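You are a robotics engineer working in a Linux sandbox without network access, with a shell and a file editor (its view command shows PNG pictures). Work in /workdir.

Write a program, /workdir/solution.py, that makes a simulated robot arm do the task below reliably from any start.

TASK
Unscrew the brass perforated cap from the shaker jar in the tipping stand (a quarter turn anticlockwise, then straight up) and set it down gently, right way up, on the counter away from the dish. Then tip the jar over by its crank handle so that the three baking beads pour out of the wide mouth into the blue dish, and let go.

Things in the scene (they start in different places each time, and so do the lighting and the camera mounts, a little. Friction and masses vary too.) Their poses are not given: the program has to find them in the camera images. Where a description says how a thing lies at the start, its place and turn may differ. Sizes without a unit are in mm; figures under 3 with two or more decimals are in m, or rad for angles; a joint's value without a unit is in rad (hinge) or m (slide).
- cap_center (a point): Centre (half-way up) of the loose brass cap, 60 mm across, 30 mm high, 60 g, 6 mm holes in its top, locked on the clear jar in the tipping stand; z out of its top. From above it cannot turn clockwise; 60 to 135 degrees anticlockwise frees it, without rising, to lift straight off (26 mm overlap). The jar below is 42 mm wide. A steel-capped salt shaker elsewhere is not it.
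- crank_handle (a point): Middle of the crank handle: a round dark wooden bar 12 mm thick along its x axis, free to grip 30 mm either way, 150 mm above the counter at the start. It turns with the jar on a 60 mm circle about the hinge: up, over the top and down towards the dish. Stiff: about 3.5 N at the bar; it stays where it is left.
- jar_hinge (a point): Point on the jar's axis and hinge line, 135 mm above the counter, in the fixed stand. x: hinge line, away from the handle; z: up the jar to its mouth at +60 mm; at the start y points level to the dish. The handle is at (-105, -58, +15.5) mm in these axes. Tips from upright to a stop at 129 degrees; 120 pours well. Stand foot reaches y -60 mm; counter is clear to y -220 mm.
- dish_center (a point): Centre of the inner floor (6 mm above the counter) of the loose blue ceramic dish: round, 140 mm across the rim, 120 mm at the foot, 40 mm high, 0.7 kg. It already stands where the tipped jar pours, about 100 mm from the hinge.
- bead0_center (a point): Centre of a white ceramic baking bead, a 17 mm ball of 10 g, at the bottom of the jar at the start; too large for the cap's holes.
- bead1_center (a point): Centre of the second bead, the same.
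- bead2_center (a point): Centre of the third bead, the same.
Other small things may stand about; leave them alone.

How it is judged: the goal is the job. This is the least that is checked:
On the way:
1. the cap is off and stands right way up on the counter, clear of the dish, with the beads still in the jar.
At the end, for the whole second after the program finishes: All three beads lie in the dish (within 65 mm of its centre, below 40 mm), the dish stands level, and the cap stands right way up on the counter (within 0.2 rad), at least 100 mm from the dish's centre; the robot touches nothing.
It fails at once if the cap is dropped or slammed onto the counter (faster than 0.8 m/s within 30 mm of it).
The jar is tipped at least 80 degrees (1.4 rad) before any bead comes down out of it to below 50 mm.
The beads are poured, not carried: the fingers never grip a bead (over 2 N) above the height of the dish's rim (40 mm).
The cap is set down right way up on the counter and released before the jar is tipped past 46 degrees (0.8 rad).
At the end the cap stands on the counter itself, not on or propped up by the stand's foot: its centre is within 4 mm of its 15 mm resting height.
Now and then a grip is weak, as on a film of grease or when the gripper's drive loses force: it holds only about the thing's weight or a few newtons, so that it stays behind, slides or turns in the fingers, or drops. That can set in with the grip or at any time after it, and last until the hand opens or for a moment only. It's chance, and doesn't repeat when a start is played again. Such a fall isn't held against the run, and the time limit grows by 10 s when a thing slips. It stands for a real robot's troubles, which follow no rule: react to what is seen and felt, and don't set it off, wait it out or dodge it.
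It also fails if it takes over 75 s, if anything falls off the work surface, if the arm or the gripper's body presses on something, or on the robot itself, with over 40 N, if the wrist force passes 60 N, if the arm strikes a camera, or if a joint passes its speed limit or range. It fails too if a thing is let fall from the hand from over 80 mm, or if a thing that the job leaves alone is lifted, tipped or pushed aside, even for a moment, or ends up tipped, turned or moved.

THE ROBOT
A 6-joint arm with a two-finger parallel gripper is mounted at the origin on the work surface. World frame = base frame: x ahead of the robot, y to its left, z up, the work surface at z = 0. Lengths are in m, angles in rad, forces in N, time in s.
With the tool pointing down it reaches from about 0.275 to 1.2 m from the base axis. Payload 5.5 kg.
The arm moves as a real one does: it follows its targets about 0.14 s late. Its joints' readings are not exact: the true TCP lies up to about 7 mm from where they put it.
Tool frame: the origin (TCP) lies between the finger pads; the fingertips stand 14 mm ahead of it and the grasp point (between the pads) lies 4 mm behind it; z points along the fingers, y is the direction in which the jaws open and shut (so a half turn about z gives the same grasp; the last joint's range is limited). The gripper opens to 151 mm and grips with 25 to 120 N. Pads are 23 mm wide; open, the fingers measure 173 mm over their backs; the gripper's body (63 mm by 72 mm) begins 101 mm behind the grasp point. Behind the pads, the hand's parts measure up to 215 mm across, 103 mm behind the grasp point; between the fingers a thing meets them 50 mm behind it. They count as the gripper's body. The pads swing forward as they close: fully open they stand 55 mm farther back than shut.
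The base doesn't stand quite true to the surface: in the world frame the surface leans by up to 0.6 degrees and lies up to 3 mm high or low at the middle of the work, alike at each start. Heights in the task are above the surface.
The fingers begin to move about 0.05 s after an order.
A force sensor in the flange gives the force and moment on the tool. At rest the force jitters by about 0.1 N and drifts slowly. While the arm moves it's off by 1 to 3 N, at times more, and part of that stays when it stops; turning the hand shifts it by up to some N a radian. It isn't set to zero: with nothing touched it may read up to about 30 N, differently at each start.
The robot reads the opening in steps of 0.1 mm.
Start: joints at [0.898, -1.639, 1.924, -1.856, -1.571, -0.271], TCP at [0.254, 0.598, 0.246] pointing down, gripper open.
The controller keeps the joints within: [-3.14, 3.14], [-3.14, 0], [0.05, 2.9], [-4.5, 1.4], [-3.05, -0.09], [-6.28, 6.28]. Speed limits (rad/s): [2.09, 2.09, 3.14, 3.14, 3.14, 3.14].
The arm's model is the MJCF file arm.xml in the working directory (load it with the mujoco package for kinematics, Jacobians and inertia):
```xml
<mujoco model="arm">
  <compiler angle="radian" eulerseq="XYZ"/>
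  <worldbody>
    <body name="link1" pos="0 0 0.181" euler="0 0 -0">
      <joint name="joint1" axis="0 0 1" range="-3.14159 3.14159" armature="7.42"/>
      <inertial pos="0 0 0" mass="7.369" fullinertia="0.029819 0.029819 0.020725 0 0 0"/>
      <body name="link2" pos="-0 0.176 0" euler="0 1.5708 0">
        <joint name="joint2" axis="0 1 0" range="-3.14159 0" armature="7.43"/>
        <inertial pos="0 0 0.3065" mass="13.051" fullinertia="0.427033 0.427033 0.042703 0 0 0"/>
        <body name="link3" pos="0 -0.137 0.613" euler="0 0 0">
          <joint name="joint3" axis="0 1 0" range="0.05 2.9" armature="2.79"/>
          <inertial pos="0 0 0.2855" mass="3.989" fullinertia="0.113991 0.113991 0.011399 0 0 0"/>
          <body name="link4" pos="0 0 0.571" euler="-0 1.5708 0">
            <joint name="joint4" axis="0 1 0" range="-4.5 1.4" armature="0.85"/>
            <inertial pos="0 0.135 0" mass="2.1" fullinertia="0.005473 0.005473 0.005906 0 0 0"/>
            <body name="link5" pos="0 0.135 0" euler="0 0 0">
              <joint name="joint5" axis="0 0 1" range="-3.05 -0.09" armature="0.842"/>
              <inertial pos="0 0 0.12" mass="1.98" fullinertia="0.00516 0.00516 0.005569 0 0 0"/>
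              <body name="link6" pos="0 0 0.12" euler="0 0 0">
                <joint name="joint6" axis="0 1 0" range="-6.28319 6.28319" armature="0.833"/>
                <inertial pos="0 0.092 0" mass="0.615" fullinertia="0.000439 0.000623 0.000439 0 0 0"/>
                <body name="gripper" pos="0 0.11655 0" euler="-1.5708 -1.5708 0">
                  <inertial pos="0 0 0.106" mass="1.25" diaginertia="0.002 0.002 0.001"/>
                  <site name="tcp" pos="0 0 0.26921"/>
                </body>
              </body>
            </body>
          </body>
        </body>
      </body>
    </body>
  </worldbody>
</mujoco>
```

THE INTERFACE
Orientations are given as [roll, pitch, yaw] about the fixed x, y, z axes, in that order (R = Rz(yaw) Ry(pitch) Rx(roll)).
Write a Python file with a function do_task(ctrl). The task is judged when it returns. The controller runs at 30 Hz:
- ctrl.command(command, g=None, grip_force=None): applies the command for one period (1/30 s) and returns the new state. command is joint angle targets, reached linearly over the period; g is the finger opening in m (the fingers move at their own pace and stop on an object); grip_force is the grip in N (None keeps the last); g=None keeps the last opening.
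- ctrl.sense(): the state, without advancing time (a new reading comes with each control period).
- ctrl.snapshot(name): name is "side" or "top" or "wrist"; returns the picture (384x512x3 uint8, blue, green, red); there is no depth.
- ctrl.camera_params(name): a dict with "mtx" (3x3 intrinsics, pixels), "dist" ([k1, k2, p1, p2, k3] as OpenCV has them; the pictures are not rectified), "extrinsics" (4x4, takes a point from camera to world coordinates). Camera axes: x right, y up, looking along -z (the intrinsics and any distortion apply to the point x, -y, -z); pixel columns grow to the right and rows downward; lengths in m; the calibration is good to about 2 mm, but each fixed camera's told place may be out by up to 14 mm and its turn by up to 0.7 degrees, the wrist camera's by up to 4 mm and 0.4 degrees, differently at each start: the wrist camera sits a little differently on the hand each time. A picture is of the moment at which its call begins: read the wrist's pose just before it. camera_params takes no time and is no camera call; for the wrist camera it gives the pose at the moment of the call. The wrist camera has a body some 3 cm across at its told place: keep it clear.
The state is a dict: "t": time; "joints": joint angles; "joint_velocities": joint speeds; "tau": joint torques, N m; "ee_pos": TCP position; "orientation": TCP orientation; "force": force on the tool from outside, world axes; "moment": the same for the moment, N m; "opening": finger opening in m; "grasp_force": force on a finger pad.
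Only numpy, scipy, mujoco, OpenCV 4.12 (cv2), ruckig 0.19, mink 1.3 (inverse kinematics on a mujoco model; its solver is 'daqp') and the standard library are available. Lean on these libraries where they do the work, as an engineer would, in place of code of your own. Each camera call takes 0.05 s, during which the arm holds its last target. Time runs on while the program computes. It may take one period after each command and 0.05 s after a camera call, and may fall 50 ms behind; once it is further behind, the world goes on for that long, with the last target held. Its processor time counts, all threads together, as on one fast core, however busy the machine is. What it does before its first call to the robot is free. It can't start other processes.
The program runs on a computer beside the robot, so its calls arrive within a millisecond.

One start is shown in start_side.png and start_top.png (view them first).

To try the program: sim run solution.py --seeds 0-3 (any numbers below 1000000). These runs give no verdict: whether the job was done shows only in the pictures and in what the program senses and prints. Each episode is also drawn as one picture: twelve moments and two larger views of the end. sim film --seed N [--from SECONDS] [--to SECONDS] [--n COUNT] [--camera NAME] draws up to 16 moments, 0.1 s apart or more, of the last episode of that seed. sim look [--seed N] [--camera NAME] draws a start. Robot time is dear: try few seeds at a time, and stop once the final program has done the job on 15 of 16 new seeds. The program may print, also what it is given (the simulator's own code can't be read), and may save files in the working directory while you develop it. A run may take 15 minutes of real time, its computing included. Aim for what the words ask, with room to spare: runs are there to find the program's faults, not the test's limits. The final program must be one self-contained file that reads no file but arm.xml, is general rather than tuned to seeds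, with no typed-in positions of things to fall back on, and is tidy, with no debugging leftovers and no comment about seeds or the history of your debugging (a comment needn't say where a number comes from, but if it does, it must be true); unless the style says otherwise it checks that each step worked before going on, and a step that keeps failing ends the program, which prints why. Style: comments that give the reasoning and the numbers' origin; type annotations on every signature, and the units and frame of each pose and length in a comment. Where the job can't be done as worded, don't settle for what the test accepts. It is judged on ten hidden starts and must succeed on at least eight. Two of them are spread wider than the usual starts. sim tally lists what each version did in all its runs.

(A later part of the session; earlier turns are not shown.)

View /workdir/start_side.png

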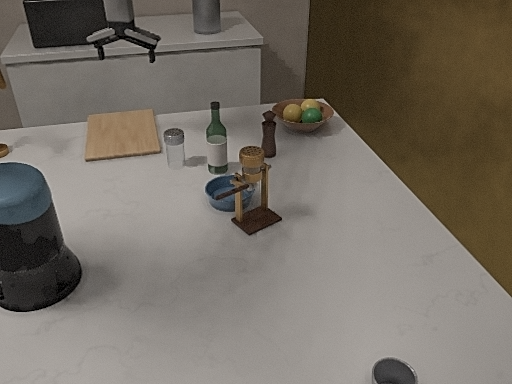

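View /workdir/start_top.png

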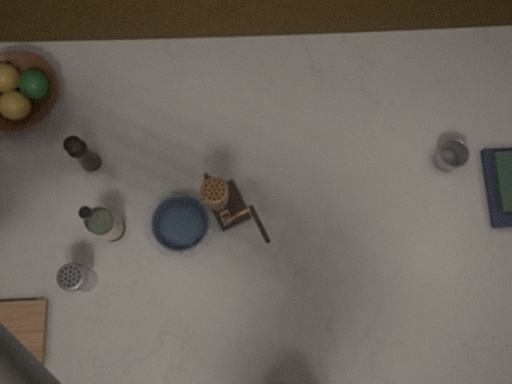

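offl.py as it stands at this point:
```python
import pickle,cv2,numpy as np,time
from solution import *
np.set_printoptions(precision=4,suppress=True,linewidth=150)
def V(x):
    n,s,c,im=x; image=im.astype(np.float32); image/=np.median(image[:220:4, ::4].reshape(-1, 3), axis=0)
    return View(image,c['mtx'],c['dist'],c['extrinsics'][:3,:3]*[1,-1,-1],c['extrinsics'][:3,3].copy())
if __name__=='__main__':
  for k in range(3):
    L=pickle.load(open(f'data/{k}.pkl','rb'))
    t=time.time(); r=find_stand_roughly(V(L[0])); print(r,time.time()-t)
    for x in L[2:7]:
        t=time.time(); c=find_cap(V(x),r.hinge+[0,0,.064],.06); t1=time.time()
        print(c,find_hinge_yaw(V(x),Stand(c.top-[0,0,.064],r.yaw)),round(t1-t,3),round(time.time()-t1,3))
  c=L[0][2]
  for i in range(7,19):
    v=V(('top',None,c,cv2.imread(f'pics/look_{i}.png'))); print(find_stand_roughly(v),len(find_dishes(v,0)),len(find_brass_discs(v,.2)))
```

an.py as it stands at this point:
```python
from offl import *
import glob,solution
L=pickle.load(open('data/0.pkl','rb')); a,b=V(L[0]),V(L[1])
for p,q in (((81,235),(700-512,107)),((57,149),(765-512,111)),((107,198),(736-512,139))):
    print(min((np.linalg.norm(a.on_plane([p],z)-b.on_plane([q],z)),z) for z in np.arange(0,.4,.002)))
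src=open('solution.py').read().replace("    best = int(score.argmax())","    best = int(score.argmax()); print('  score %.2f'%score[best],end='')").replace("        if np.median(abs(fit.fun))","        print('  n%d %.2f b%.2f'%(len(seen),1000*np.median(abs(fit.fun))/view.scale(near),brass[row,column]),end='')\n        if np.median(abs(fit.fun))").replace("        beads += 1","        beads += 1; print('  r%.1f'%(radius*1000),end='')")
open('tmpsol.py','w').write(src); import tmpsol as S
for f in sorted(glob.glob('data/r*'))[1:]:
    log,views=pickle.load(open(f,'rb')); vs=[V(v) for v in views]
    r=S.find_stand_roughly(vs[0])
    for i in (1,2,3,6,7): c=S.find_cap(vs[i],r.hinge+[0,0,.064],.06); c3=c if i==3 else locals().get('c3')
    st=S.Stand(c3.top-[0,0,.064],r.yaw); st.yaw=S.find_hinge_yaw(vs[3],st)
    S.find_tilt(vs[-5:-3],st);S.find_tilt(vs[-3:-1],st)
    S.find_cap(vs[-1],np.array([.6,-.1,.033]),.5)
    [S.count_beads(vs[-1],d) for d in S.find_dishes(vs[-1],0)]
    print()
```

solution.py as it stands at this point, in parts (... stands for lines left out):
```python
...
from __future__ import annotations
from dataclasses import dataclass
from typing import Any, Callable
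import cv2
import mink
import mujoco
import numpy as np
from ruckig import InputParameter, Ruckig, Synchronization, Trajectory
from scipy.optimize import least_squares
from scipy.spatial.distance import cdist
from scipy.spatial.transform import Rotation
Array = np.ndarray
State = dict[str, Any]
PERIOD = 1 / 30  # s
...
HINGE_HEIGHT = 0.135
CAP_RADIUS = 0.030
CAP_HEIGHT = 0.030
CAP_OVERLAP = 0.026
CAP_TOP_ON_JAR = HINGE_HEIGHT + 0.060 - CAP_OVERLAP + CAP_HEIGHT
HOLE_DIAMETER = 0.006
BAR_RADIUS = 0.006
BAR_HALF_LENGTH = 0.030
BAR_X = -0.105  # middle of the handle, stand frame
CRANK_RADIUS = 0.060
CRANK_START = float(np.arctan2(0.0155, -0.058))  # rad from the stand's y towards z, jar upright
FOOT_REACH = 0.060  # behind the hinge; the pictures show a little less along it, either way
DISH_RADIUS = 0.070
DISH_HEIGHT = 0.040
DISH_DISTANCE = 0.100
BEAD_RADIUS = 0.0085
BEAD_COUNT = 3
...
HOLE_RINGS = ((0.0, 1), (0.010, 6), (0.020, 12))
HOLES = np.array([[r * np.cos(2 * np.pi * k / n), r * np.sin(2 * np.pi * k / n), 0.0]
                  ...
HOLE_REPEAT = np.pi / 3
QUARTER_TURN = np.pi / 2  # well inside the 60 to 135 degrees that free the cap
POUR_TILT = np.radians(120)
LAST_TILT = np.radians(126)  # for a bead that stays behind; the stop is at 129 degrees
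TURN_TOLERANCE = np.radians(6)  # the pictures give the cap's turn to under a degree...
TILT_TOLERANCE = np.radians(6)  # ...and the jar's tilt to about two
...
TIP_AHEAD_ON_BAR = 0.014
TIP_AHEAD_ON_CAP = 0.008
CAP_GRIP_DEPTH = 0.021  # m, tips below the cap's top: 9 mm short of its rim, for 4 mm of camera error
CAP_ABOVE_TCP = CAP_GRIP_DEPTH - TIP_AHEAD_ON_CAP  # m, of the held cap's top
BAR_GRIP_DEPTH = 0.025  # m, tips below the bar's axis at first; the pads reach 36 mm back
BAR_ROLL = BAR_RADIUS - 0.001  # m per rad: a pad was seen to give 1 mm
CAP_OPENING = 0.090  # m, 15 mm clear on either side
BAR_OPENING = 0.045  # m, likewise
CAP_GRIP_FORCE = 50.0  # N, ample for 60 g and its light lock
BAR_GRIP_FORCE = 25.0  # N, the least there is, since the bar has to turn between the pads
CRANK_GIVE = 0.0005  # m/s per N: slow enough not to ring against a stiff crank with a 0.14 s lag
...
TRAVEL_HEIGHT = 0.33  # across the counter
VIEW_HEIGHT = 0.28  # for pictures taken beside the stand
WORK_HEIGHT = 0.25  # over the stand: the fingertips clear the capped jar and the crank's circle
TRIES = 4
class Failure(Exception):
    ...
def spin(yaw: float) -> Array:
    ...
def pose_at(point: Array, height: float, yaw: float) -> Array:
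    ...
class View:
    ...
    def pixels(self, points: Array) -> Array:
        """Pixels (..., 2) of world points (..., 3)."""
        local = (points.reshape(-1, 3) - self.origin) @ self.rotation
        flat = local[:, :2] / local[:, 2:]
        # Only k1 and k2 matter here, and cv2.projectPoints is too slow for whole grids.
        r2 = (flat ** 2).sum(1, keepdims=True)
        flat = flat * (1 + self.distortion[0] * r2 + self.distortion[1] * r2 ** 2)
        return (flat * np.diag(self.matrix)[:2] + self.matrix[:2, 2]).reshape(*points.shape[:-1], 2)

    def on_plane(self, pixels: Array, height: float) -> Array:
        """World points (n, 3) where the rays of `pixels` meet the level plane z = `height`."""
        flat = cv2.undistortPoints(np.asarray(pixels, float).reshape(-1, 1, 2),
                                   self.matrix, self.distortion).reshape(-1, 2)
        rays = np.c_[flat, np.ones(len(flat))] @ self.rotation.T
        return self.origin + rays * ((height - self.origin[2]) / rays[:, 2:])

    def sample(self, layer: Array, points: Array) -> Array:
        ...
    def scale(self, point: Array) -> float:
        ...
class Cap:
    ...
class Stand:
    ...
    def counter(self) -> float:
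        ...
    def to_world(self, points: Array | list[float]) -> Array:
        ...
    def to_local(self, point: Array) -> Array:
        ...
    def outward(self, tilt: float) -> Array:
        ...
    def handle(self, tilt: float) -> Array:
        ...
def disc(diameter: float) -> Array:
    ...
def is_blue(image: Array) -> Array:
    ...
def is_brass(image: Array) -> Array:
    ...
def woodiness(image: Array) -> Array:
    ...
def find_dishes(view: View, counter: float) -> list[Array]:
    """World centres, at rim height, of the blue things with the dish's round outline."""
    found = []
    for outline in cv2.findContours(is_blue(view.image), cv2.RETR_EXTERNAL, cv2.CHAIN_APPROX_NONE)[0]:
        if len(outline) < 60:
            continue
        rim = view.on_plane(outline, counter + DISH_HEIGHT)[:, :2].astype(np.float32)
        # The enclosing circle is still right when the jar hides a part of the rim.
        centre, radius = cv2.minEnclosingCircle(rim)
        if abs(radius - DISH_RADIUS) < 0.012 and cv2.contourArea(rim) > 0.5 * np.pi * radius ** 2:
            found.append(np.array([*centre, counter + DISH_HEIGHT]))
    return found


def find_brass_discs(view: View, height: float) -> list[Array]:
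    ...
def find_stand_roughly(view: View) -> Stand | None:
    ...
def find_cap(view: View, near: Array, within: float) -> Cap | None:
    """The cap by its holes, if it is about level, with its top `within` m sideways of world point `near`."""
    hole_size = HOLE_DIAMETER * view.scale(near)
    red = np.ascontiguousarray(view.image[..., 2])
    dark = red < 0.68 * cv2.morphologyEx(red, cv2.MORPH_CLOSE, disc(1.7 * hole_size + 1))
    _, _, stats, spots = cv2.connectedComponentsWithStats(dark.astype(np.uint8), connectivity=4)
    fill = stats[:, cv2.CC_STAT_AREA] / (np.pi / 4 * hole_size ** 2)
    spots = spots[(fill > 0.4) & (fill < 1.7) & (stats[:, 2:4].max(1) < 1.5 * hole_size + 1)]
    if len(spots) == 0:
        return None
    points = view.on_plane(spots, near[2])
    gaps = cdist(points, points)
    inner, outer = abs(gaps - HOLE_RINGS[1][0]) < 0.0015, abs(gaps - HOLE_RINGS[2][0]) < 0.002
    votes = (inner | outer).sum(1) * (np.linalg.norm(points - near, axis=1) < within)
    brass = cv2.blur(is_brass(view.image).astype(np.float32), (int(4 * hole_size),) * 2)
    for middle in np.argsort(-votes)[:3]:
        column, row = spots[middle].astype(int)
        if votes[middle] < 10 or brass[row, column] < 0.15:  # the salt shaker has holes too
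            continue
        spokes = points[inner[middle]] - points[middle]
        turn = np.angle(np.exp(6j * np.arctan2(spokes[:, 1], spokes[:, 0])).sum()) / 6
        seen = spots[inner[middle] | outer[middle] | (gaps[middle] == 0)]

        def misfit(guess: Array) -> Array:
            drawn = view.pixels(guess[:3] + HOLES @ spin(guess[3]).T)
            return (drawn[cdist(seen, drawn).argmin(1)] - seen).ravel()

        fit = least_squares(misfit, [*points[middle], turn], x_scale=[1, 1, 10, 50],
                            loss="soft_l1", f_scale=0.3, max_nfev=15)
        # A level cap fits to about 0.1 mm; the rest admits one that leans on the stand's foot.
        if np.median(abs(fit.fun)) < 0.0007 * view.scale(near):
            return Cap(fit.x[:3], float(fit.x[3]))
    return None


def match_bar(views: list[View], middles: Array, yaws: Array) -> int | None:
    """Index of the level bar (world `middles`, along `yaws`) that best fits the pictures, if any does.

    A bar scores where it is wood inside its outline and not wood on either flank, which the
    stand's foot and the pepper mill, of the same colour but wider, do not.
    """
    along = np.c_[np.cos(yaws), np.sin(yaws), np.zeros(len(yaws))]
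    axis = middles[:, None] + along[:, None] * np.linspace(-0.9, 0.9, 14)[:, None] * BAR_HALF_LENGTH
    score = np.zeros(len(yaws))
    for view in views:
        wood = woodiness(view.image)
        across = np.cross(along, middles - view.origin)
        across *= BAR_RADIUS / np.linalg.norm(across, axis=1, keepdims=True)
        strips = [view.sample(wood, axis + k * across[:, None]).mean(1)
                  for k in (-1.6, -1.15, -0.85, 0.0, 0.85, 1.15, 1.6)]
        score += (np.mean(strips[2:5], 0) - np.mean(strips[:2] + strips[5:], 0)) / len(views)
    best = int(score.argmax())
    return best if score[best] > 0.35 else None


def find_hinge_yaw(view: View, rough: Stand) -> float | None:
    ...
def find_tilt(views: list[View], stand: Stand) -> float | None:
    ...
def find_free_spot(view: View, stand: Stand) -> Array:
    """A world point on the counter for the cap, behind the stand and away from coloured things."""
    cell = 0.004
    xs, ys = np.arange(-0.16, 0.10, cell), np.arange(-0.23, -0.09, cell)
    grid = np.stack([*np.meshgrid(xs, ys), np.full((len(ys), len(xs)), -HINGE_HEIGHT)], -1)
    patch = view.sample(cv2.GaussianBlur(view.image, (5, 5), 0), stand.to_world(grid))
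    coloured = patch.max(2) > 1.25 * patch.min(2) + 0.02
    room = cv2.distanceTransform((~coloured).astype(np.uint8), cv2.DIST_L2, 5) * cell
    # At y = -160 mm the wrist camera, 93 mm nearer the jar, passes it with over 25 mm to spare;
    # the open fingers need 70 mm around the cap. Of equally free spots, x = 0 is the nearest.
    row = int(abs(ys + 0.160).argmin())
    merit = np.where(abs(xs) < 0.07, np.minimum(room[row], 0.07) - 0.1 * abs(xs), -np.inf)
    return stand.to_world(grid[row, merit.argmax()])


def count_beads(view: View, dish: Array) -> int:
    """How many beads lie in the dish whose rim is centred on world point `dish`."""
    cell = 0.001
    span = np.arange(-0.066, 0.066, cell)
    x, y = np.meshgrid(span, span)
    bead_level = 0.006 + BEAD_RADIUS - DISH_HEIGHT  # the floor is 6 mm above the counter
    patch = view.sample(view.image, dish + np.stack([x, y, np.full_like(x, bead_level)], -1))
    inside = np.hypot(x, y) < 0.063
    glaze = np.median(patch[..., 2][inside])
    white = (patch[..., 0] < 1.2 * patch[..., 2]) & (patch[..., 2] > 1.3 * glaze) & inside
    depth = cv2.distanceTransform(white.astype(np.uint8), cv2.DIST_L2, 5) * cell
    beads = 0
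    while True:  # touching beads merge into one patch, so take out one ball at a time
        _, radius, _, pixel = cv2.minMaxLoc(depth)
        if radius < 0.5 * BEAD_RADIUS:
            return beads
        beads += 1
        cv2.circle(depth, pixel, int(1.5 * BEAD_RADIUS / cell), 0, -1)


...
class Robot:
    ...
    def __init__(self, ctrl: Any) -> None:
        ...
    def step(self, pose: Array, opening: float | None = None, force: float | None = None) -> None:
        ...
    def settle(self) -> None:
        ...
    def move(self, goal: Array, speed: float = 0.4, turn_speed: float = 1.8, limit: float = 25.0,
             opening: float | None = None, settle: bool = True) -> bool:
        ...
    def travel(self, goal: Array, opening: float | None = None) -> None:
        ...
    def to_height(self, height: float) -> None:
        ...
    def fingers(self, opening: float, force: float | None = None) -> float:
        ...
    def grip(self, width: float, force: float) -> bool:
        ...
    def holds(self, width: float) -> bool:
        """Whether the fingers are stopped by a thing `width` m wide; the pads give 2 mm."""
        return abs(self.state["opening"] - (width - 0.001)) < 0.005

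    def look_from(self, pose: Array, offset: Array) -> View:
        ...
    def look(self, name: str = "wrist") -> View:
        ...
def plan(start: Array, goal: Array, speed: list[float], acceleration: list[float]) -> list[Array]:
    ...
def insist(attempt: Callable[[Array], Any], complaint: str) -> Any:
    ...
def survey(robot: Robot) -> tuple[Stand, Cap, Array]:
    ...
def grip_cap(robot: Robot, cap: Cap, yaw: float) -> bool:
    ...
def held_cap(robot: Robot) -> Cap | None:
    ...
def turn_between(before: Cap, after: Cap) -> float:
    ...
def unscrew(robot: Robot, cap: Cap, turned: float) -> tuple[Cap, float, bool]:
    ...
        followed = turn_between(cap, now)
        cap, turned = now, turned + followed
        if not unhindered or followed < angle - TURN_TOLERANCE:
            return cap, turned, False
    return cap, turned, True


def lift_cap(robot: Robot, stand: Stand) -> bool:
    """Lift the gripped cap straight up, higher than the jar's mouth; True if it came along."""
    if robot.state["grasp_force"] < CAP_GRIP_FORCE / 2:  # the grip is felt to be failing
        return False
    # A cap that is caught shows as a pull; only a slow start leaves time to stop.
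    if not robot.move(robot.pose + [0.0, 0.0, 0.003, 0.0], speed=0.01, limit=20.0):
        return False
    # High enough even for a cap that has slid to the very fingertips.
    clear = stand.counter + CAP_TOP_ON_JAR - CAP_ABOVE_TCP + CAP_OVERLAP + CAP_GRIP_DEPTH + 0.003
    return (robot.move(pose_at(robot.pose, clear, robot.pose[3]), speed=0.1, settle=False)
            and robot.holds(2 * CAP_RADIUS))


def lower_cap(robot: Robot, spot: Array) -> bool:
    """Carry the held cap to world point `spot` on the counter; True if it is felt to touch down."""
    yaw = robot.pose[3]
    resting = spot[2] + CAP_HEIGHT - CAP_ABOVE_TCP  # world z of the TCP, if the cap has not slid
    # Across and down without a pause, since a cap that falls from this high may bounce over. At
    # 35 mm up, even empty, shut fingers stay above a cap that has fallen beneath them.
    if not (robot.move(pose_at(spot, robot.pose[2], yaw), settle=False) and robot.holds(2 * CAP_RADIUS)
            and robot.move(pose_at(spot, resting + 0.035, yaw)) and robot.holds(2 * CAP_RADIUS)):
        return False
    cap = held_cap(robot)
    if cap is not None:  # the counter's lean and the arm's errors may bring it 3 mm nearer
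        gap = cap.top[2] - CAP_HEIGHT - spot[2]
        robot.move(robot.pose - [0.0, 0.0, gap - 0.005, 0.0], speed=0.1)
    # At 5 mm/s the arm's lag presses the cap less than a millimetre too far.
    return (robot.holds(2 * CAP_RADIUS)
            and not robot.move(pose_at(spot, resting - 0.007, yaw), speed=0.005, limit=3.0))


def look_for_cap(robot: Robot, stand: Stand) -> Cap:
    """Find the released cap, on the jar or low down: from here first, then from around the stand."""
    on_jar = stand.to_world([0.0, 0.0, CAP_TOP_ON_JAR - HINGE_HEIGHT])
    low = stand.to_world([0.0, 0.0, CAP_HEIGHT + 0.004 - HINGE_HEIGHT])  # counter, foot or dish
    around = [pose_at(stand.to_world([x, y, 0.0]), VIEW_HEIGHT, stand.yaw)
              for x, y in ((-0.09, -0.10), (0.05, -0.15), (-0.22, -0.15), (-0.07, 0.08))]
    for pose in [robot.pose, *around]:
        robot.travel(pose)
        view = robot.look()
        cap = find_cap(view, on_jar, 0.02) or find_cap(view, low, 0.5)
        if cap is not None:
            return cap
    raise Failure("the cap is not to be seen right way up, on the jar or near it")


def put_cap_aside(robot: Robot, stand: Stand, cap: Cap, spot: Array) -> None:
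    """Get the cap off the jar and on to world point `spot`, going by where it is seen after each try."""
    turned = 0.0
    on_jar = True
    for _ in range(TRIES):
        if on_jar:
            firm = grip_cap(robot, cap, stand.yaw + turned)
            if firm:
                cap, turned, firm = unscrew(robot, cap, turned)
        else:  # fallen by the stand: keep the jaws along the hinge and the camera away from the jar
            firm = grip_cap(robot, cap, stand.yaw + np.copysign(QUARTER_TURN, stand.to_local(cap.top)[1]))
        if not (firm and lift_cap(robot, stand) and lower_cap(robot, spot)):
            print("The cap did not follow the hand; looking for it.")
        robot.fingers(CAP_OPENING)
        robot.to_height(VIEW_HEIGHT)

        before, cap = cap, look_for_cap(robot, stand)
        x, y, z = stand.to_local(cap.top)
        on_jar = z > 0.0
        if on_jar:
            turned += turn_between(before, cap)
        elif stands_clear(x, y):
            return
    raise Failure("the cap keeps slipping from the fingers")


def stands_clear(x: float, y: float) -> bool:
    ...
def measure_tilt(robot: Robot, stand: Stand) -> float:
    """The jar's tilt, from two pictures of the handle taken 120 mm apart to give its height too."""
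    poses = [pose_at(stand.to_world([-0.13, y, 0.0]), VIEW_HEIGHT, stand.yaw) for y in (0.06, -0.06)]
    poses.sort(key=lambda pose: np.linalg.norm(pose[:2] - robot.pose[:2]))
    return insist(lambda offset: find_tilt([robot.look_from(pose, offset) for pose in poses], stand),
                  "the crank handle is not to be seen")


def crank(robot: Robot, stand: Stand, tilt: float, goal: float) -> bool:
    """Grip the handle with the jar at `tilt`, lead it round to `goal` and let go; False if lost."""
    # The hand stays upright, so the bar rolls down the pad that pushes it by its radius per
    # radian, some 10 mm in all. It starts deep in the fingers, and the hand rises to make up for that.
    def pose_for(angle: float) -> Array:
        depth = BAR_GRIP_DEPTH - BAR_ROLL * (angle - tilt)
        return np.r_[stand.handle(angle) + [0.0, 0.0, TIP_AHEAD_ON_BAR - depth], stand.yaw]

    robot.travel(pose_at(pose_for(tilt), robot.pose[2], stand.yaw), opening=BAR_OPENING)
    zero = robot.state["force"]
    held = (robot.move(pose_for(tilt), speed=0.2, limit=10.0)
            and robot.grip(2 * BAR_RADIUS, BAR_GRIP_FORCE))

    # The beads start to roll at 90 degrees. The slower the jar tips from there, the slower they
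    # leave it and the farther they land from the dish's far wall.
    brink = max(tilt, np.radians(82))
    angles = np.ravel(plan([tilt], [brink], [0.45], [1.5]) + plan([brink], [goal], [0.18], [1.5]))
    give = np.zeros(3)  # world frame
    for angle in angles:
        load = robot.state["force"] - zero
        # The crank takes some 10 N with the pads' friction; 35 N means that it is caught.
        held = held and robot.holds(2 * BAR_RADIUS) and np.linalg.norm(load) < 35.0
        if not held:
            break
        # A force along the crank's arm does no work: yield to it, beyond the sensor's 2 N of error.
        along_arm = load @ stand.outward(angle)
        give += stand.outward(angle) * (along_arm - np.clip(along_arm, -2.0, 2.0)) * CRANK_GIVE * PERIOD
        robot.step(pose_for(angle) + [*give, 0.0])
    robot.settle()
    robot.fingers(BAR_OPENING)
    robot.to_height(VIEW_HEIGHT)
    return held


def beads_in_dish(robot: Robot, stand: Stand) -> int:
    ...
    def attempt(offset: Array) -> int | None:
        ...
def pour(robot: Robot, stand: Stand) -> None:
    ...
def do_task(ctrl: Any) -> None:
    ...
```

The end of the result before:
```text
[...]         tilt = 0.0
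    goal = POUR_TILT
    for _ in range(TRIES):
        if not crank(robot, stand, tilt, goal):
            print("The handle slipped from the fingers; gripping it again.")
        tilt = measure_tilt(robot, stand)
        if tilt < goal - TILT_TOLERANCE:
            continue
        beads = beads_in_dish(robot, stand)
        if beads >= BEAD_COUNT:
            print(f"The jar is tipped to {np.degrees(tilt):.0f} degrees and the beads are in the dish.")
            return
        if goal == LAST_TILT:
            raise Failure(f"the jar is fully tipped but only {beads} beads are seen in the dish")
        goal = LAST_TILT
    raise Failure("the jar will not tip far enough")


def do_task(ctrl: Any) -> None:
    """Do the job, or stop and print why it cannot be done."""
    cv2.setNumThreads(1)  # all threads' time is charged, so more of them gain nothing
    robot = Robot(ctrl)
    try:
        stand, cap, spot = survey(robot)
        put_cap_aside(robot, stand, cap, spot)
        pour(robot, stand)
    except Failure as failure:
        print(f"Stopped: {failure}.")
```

```bash
cd /workdir; python - <<'E'
s=open('solution.py').read()
def rep(a,b):
    global s
    assert s.count(a)==1,(s.count(a),a); s=s.replace(a,b)
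def between(a,b,new):
    global s
    i,j=s.index(a),s.index(b); s=s[:i]+new+s[j:]
between("        flat = local[:, :2] / local","    def on_plane",'''        flat, _ = cv2.projectPoints(local, np.zeros(3), np.zeros(3), self.matrix, self.distortion)
        return flat.reshape(*points.shape[:-1], 2)

''')
between("def lift_cap","def lower_cap",'''def lift_cap(robot: Robot, stand: Stand) -> bool:
    """Lift the gripped cap straight up, higher than the jar's mouth; True if it is held firmly."""
    def squeezing() -> bool:
        return robot.state["grasp_force"] > CAP_GRIP_FORCE / 2

    start, before = robot.pose, held_cap(robot)
    # A cap that is caught shows as a pull; only a slow start leaves time to stop.
    if not (squeezing() and robot.move(start + [0.0, 0.0, 0.003, 0.0], speed=0.01, limit=20.0)):
        return False
    # World z of the TCP that is high enough even for a cap that has slid to the very fingertips.
    clear = stand.counter + CAP_TOP_ON_JAR - CAP_ABOVE_TCP + CAP_OVERLAP + CAP_GRIP_DEPTH + 0.003
    if not (robot.move(pose_at(start, clear, start[3]), speed=0.1) and robot.holds(2 * CAP_RADIUS)):
        return False
    after = held_cap(robot)
    sag = max(0.0, clear - start[2] - (after.top[2] - before.top[2])) if before and after else 0.0
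    if squeezing() and sag < 0.003:
        return True
    # A failing grip is no way to carry it: bring it back to 5 mm above where it came from.
    robot.move(start + [0.0, 0.0, sag + 0.005, 0.0], speed=0.1)
    return False


''')
rep("the pads give 2 mm.","each pad gives about 1 mm.")
rep("(width - 0.001)) < 0.005","(width - 0.002)) < 0.006")
rep("The cap did not follow the hand; looking for it.","The grip on the cap failed; looking where the cap is.")
rep('''    """The cap by its holes, if it is about level, with its top `within` m sideways of world point `near`."""
''','''    """The cap by its holes, if it is about level and its top is near world point `near`.

    `within` is the sideways reach of the search (m); the height need only be right to some 20 mm.
    """
''')
rep('''    red = np.ascontiguousarray(view.image[..., 2])
''','''    # Holes are dark spots of the right size; brass is brightest against them in red.
    red = np.ascontiguousarray(view.image[..., 2])
''')
rep('''    points = view.on_plane(spots, near[2])
''','''    # The middle hole is the spot with the most others at the two rings' distances from it.
    points = view.on_plane(spots, near[2])
''')
rep('''        def misfit(guess: Array) -> Array:
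''','''        def misfit(guess: Array) -> Array:
            """Pixel errors of the holes for a top at world [x, y, z] turned by guess[3]."""
''')
rep("    return best if score[best] > 0.35 else None","    return best if score[best] > 0.35 else None  # about half of what the handle was seen to score")
rep('''    cell = 0.004
''','''    cell = 0.004  # m, of a map of the counter in the stand frame
''')
rep('''    cell = 0.001
''','''    cell = 0.001  # m, of a map of the dish in world axes
''')
rep('''    """World centres, at rim height, of the blue things with the dish's round outline."""''','''    """World centres, at rim height, of the round blue dishes on a counter at world z `counter`."""''')
rep('''    poses = [pose_at(stand.to_world([-0.13''','''    # With the TCP at stand-frame x = -130 mm the whole handle shows beyond the fingertips.
    poses = [pose_at(stand.to_world([-0.13''')
rep('''    low = stand.to_world([0.0, 0.0, CAP_HEIGHT + 0.004 - HINGE_HEIGHT])  # counter, foot or dish
''','''    low = stand.to_world([0.0, 0.0, CAP_HEIGHT + 0.004 - HINGE_HEIGHT])  # counter, foot or dish
    # Stand-frame places for the TCP whose pictures cover the way the cap is carried, and the dish.
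''')
rep('''    # The hand stays upright, so the bar rolls''','''    # The hand stays upright, so the bar rolls''')
open('solution.py','w').write(s)
E
sed -n 318,425p solution.py; python offl.py | head -8
mkdir -p looks; for s in $(seq 200 239); do p=$(sim look --seed $s --camera top | awk '{print $2}'); mv $p looks/$s.png; done
cat > an.py <<'E'
from offl import *
c=pickle.load(open('data/0.pkl','rb'))[0][2]
T=[]
for s in range(200,240):
    im=cv2.imread(f'looks/{s}.png'); v=V(('top',None,c,im)); r=find_stand_roughly(v)
    if r is None: print(s,'NONE',find_dishes(v,0),len(find_brass_discs(v,.2)))
    else:
        for p in (r.to_world([0,0,.064]),r.handle(0),r.to_world([0,-.16,-.135])): cv2.circle(im,tuple(v.pixels(p).astype(int).tolist()),3,(0,255,0),-1)
    T.append(im[60:320,120:400])
cv2.imwrite('m.png',np.vstack([np.hstack(T[i:i+8]) for i in range(0,40,8)]))
E
python an.py
```

View /workdir/m.png

```text
    # the open fingers need 70 mm around the cap. Of equally free spots, x = 0 is the nearest.
    row = int(abs(ys + 0.160).argmin())
    merit = np.where(abs(xs) < 0.07, np.minimum(room[row], 0.07) - 0.1 * abs(xs), -np.inf)
    return stand.to_world(grid[row, merit.argmax()])


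def count_beads(view: View, dish: Array) -> int:
    """How many beads lie in the dish whose rim is centred on world point `dish`."""
    cell = 0.001  # m, of a map of the dish in world axes
    span = np.arange(-0.066, 0.066, cell)
    x, y = np.meshgrid(span, span)
    bead_level = 0.006 + BEAD_RADIUS - DISH_HEIGHT  # the floor is 6 mm above the counter
    patch = view.sample(view.image, dish + np.stack([x, y, np.full_like(x, bead_level)], -1))
    inside = np.hypot(x, y) < 0.063
    glaze = np.median(patch[..., 2][inside])
    white = (patch[..., 0] < 1.2 * patch[..., 2]) & (patch[..., 2] > 1.3 * glaze) & inside
    depth = cv2.distanceTransform(white.astype(np.uint8), cv2.DIST_L2, 5) * cell
    beads = 0
    while True:  # touching beads merge into one patch, so take out one ball at a time
        _, radius, _, pixel = cv2.minMaxLoc(depth)
        if radius < 0.5 * BEAD_RADIUS:
            return beads
        beads += 1
        cv2.circle(depth, pixel, int(1.5 * BEAD_RADIUS / cell), 0, -1)


# ------------------------------------------------------------------------------------- moving


class Robot:
    """Smooth, force-guarded moves of the downward hand, and its cameras."""

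    def __init__(self, ctrl: Any) -> None:
        self.kinematics = mink.Configuration(mujoco.MjModel.from_xml_path("arm.xml"))
        self.tcp_task = mink.FrameTask("tcp", "site", position_cost=1.0, orientation_cost=1.0)
        self.ctrl = ctrl
        self.state: State = ctrl.sense()
        self.kinematics.update(self.state["joints"])
        self.pose = np.r_[self.state["ee_pos"], self.state["orientation"][2]]  # the last one ordered
        # True minus told wrist camera: its place (world axes with the hand at yaw 0) and its yaw.
        self.camera_shift = np.zeros(3)
        self.camera_twist = 0.0

    def step(self, pose: Array, opening: float | None = None, force: float | None = None) -> None:
        """Order `pose` for one period."""
        rotation = mink.SO3.from_rpy_radians(np.pi, 0.0, pose[3])
        self.tcp_task.set_target(mink.SE3.from_rotation_and_translation(rotation, pose[:3]))
        for _ in range(2):  # successive poses are close, so two Newton steps are enough
            change = mink.solve_ik(self.kinematics, [self.tcp_task], 1.0, "daqp", damping=1e-9)
            self.kinematics.integrate_inplace(change, 1.0)
        self.pose = np.array(pose)
        self.state = self.ctrl.command(self.kinematics.q, opening, force)

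    def settle(self) -> None:
        """Let the arm, which runs 0.14 s late, come to rest."""
        for _ in range(20):
            self.step(self.pose)
            if abs(self.state["joint_velocities"]).max() < 0.006:
                return

    def move(self, goal: Array, speed: float = 0.4, turn_speed: float = 1.8, limit: float = 25.0,
             opening: float | None = None, settle: bool = True) -> bool:
        """Go straight to pose `goal`; stop and return False if the force changes by `limit` N.

        `speed` is in m/s along each world axis and `turn_speed` in rad/s. Without `settle` the next
        move may start while the arm is still catching up.
        """
        start, zero = self.pose, self.state["force"]
        # 1 m/s^2 adds only a tenth to the load on a held thing.
        for pose in plan(start, goal, [speed] * 3 + [turn_speed], [1.0, 1.0, 1.0, 4.0]):
            self.step(pose, opening)
            # Part of the sensor's offset turns with the hand; allow for 20 N of it doing so.
            if np.linalg.norm(self.state["force"] - zero) > limit + 20.0 * abs(pose[3] - start[3]):
                # Drop the part of the order that the arm has not yet carried out.
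                self.step(np.r_[self.state["ee_pos"], self.pose[3]])
                self.settle()
                return False
        if settle:
            self.settle()
        return True

    def travel(self, goal: Array, opening: float | None = None) -> None:
        """A move to pose `goal` on which nothing should be touched."""
        if not self.move(goal, opening=opening):
            raise Failure("the hand ran into something")

    def to_height(self, height: float) -> None:
        """Go straight up or down to world z `height`."""
        self.travel(pose_at(self.pose, height, self.pose[3]))

    def fingers(self, opening: float, force: float | None = None) -> float:
        """Order an opening (m) and return the one at which the fingers come to rest."""
        readings = []
        for _ in range(60):
            self.step(self.pose, opening, force)
            readings.append(self.state["opening"])
            if len(readings) > 5 and np.ptp(readings[-4:]) < 0.0003:
                break
        return readings[-1]

    def grip(self, width: float, force: float) -> bool:
        """Close on a thing `width` m wide with `force` N; True if it is held."""
        # Fingers that arrive at full speed strike with some 20 N, so creep the last few mm.
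        self.fingers(width + 0.006, force)
        for opening in np.arange(width + 0.006, width - 0.004, -0.001):
            self.step(self.pose, opening)
        self.fingers(0.0)
        return self.holds(width)
Stand(hinge=array([ 0.6214, -0.0937,  0.135 ]), yaw=-0.5686945996628159) 0.00941610336303711
Cap(top=array([ 0.6117, -0.088 ,  0.1979]), turn=-0.5149936375519841) -0.47270149080311646 0.012 0.035
Cap(top=array([ 0.6117, -0.0885,  0.1987]), turn=-0.5134523271486697) -0.47444682005511085 0.009 0.034
Cap(top=array([ 0.612 , -0.0943,  0.1993]), turn=-0.5108839022267804) -0.46222951529115036 0.01 0.034
Cap(top=array([ 0.6112, -0.0898,  0.2   ]), turn=-0.5132619054846184) -0.4779374785590995 0.009 0.035
Cap(top=array([ 0.6157, -0.0886,  0.1993]), turn=-0.513549066816401) -0.47444682005511085 0.009 0.034
Stand(hinge=array([0.6114, 0.107 , 0.135 ]), yaw=-0.4446589743986628) 0.00725102424621582
Cap(top=array([0.6174, 0.1168, 0.1968]), turn=-0.41592290988499564) -0.4132430478627545 0.007 0.026
209 NONE [] 4
213 NONE [] 3
222 NONE [] 2
```

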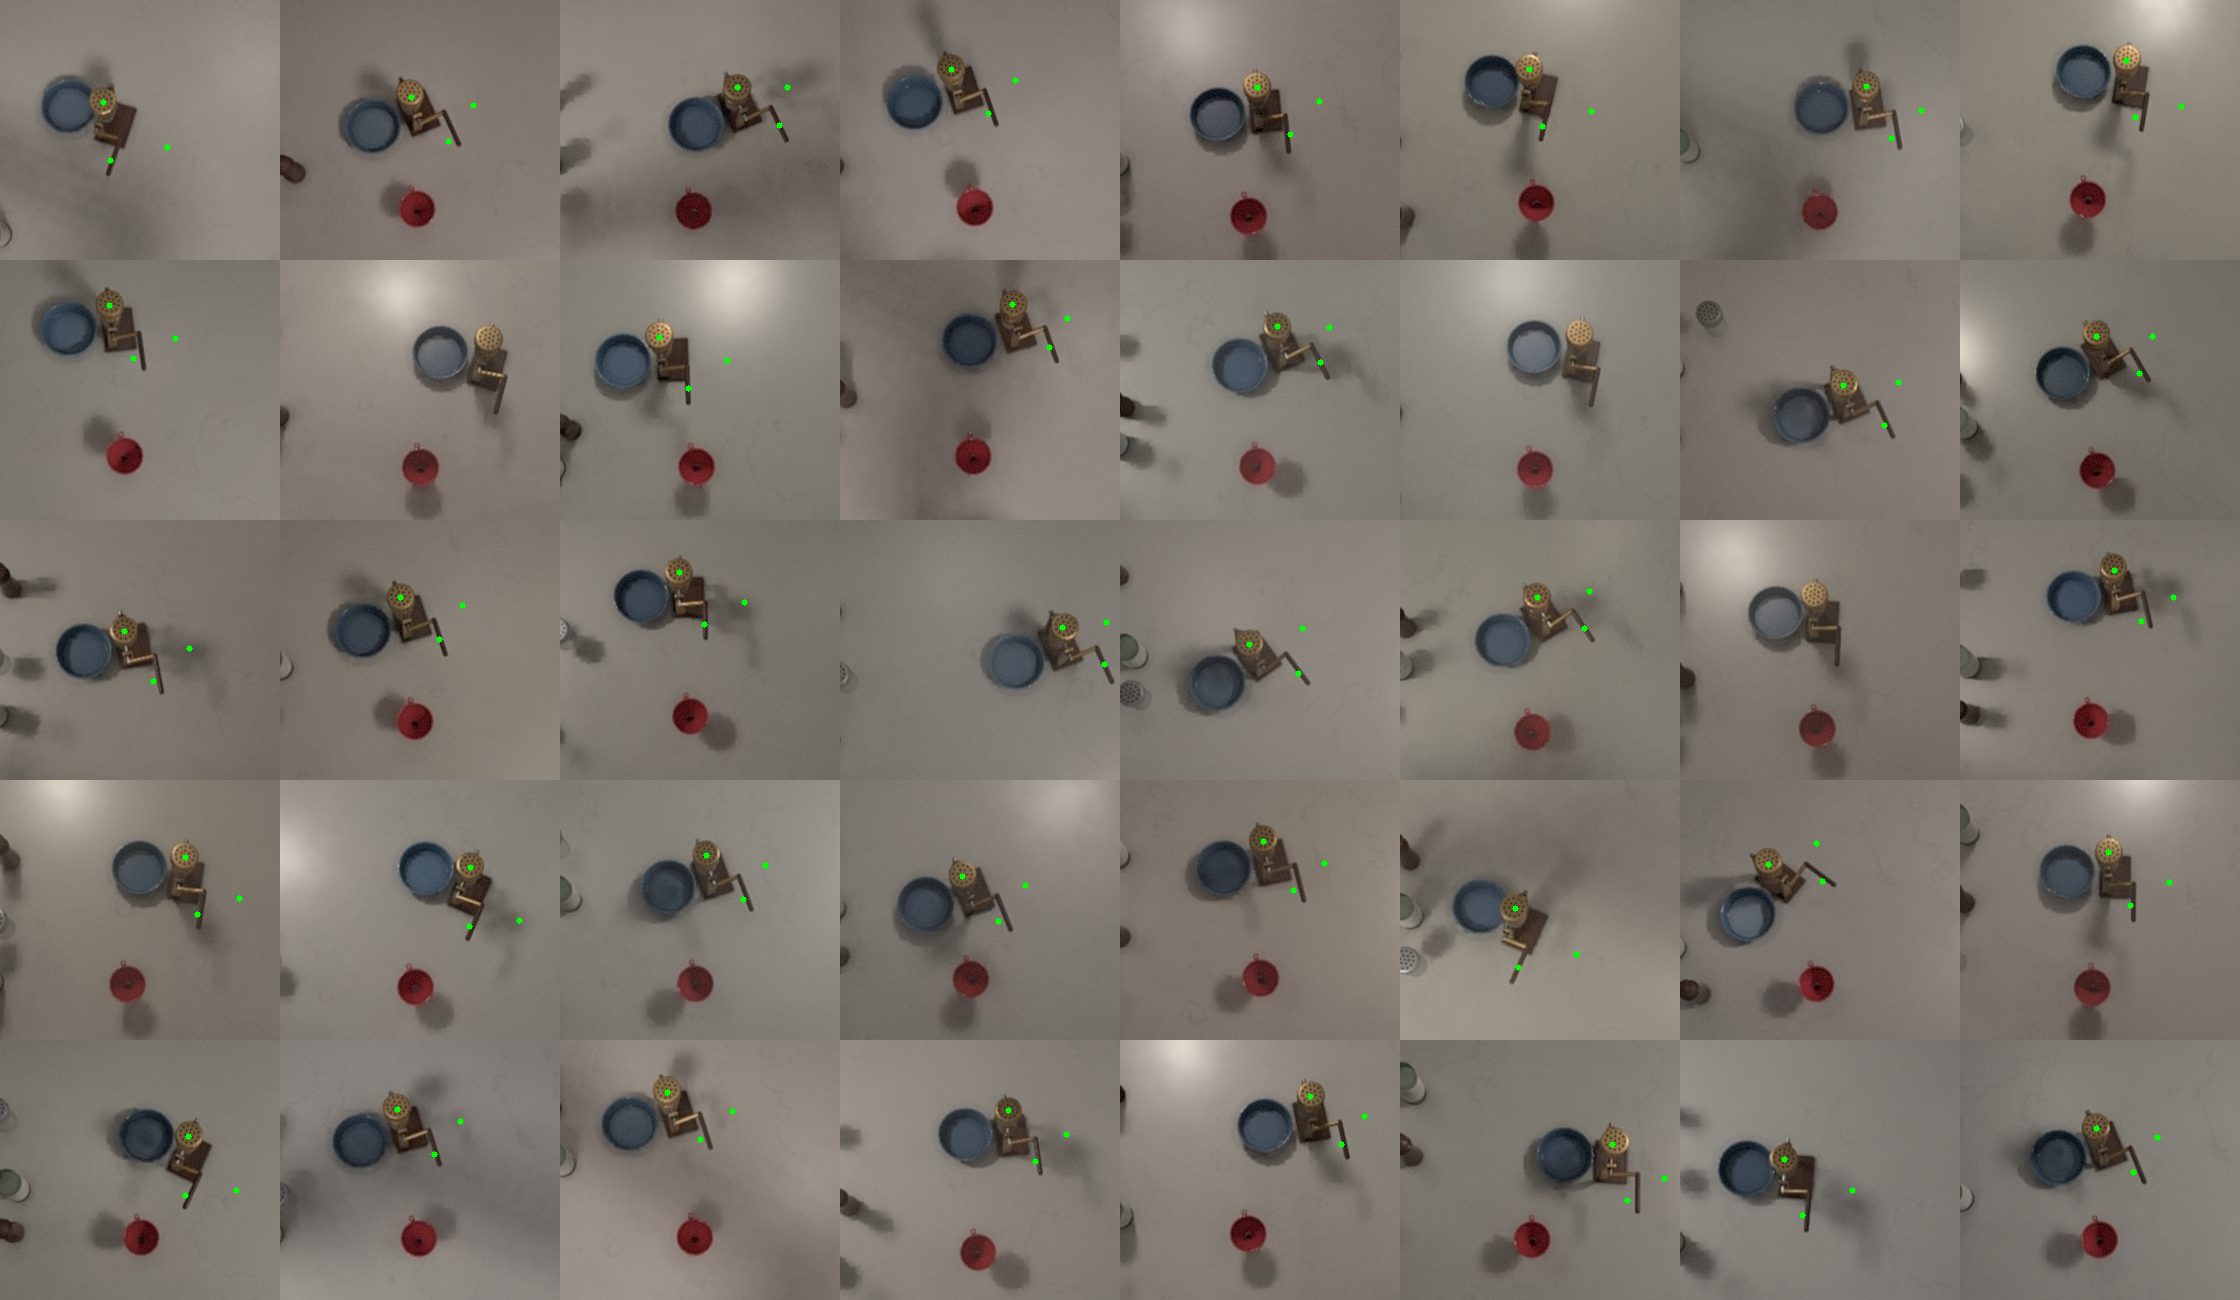

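```bash
cd /workdir; for s in $(seq 240 299); do p=$(sim look --seed $s --camera top | awk '{print $2}'); mv $p looks/$s.png; done
cat > an.py <<'E'
from offl import *
import solution as S
c=pickle.load(open('data/0.pkl','rb'))[0][2]
vs={s:V(('top',None,c,cv2.imread(f'looks/{s}.png'))) for s in range(200,300)}
ob,obr=S.is_blue,S.is_brass
for t in (.03,.05,.07,.09,.11,.13,.16):
    def f(image):
        b,g,r=cv2.split(cv2.GaussianBlur(image,(3,3),0)); return (b-r>t).astype(np.uint8)
    S.is_blue=f
    print(t,[(s,len(S.find_dishes(v,0))) for s,v in vs.items() if len(S.find_dishes(v,0))!=1])
t=.08
ref={s:S.find_stand_roughly(v) for s,v in vs.items()}; print([s for s in ref if ref[s] is None])
A=[]
for s,v in vs.items():
    if ref[s] is None: continue
    u=v.pixels(ref[s].to_world([0,0,.064])).astype(int); p=cv2.GaussianBlur(v.image,(3,3),0)[u[1]-8:u[1]+9,u[0]-8:u[0]+9].reshape(-1,3)
    b,g,r=p.T; A.append([s,np.median(g/b),np.median(r/b),np.median(r/g),np.median(g-b),np.median(r-b),np.median(r)])
A=np.array(A); print(A[A[:,1].argsort()][:8]); print(A.min(0),A.max(0))
E
python an.py
```

```text
0.03 [(204, 0), (208, 0), (209, 0), (222, 0), (229, 0), (235, 2), (242, 0), (247, 0), (262, 0), (267, 0)]
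0.05 [(209, 2), (215, 2), (216, 2), (222, 0), (242, 0), (243, 2), (244, 2), (268, 2), (269, 2), (284, 2)]
0.07 [(207, 2), (222, 2), (223, 2), (224, 2), (242, 0), (245, 2), (255, 2), (276, 2), (289, 2), (297, 2)]
0.09 [(242, 0)]
0.11 [(296, 0)]
0.13 [(296, 0)]
0.16 [(214, 0), (220, 0), (222, 0), (226, 0), (227, 0), (239, 0), (245, 0), (249, 0), (261, 0), (273, 0), (296, 0)]
[242, 296]
[[263.       1.2178   1.4613   1.2222   0.0756   0.1696   0.5145]
 [298.       1.267    1.5413   1.2157   0.1781   0.3584   1.0127]
 [212.       1.2715   1.4672   1.1532   0.1442   0.2466   0.7703]
 [222.       1.2794   1.4808   1.1577   0.23     0.395    1.1849]
 [245.       1.2805   1.4683   1.1471   0.1476   0.246    0.7715]
 [261.       1.2838   1.5051   1.1716   0.1727   0.306    0.9038]
 [248.       1.2853   1.5233   1.1847   0.1431   0.262    0.7556]
 [273.       1.2874   1.5433   1.2      0.1694   0.3217   0.9044]]
[200.       1.2178   1.4613   1.1204   0.0756   0.1696   0.5145] [299.       1.4592   1.7548   1.241    0.3312   0.5534   1.3962]
```

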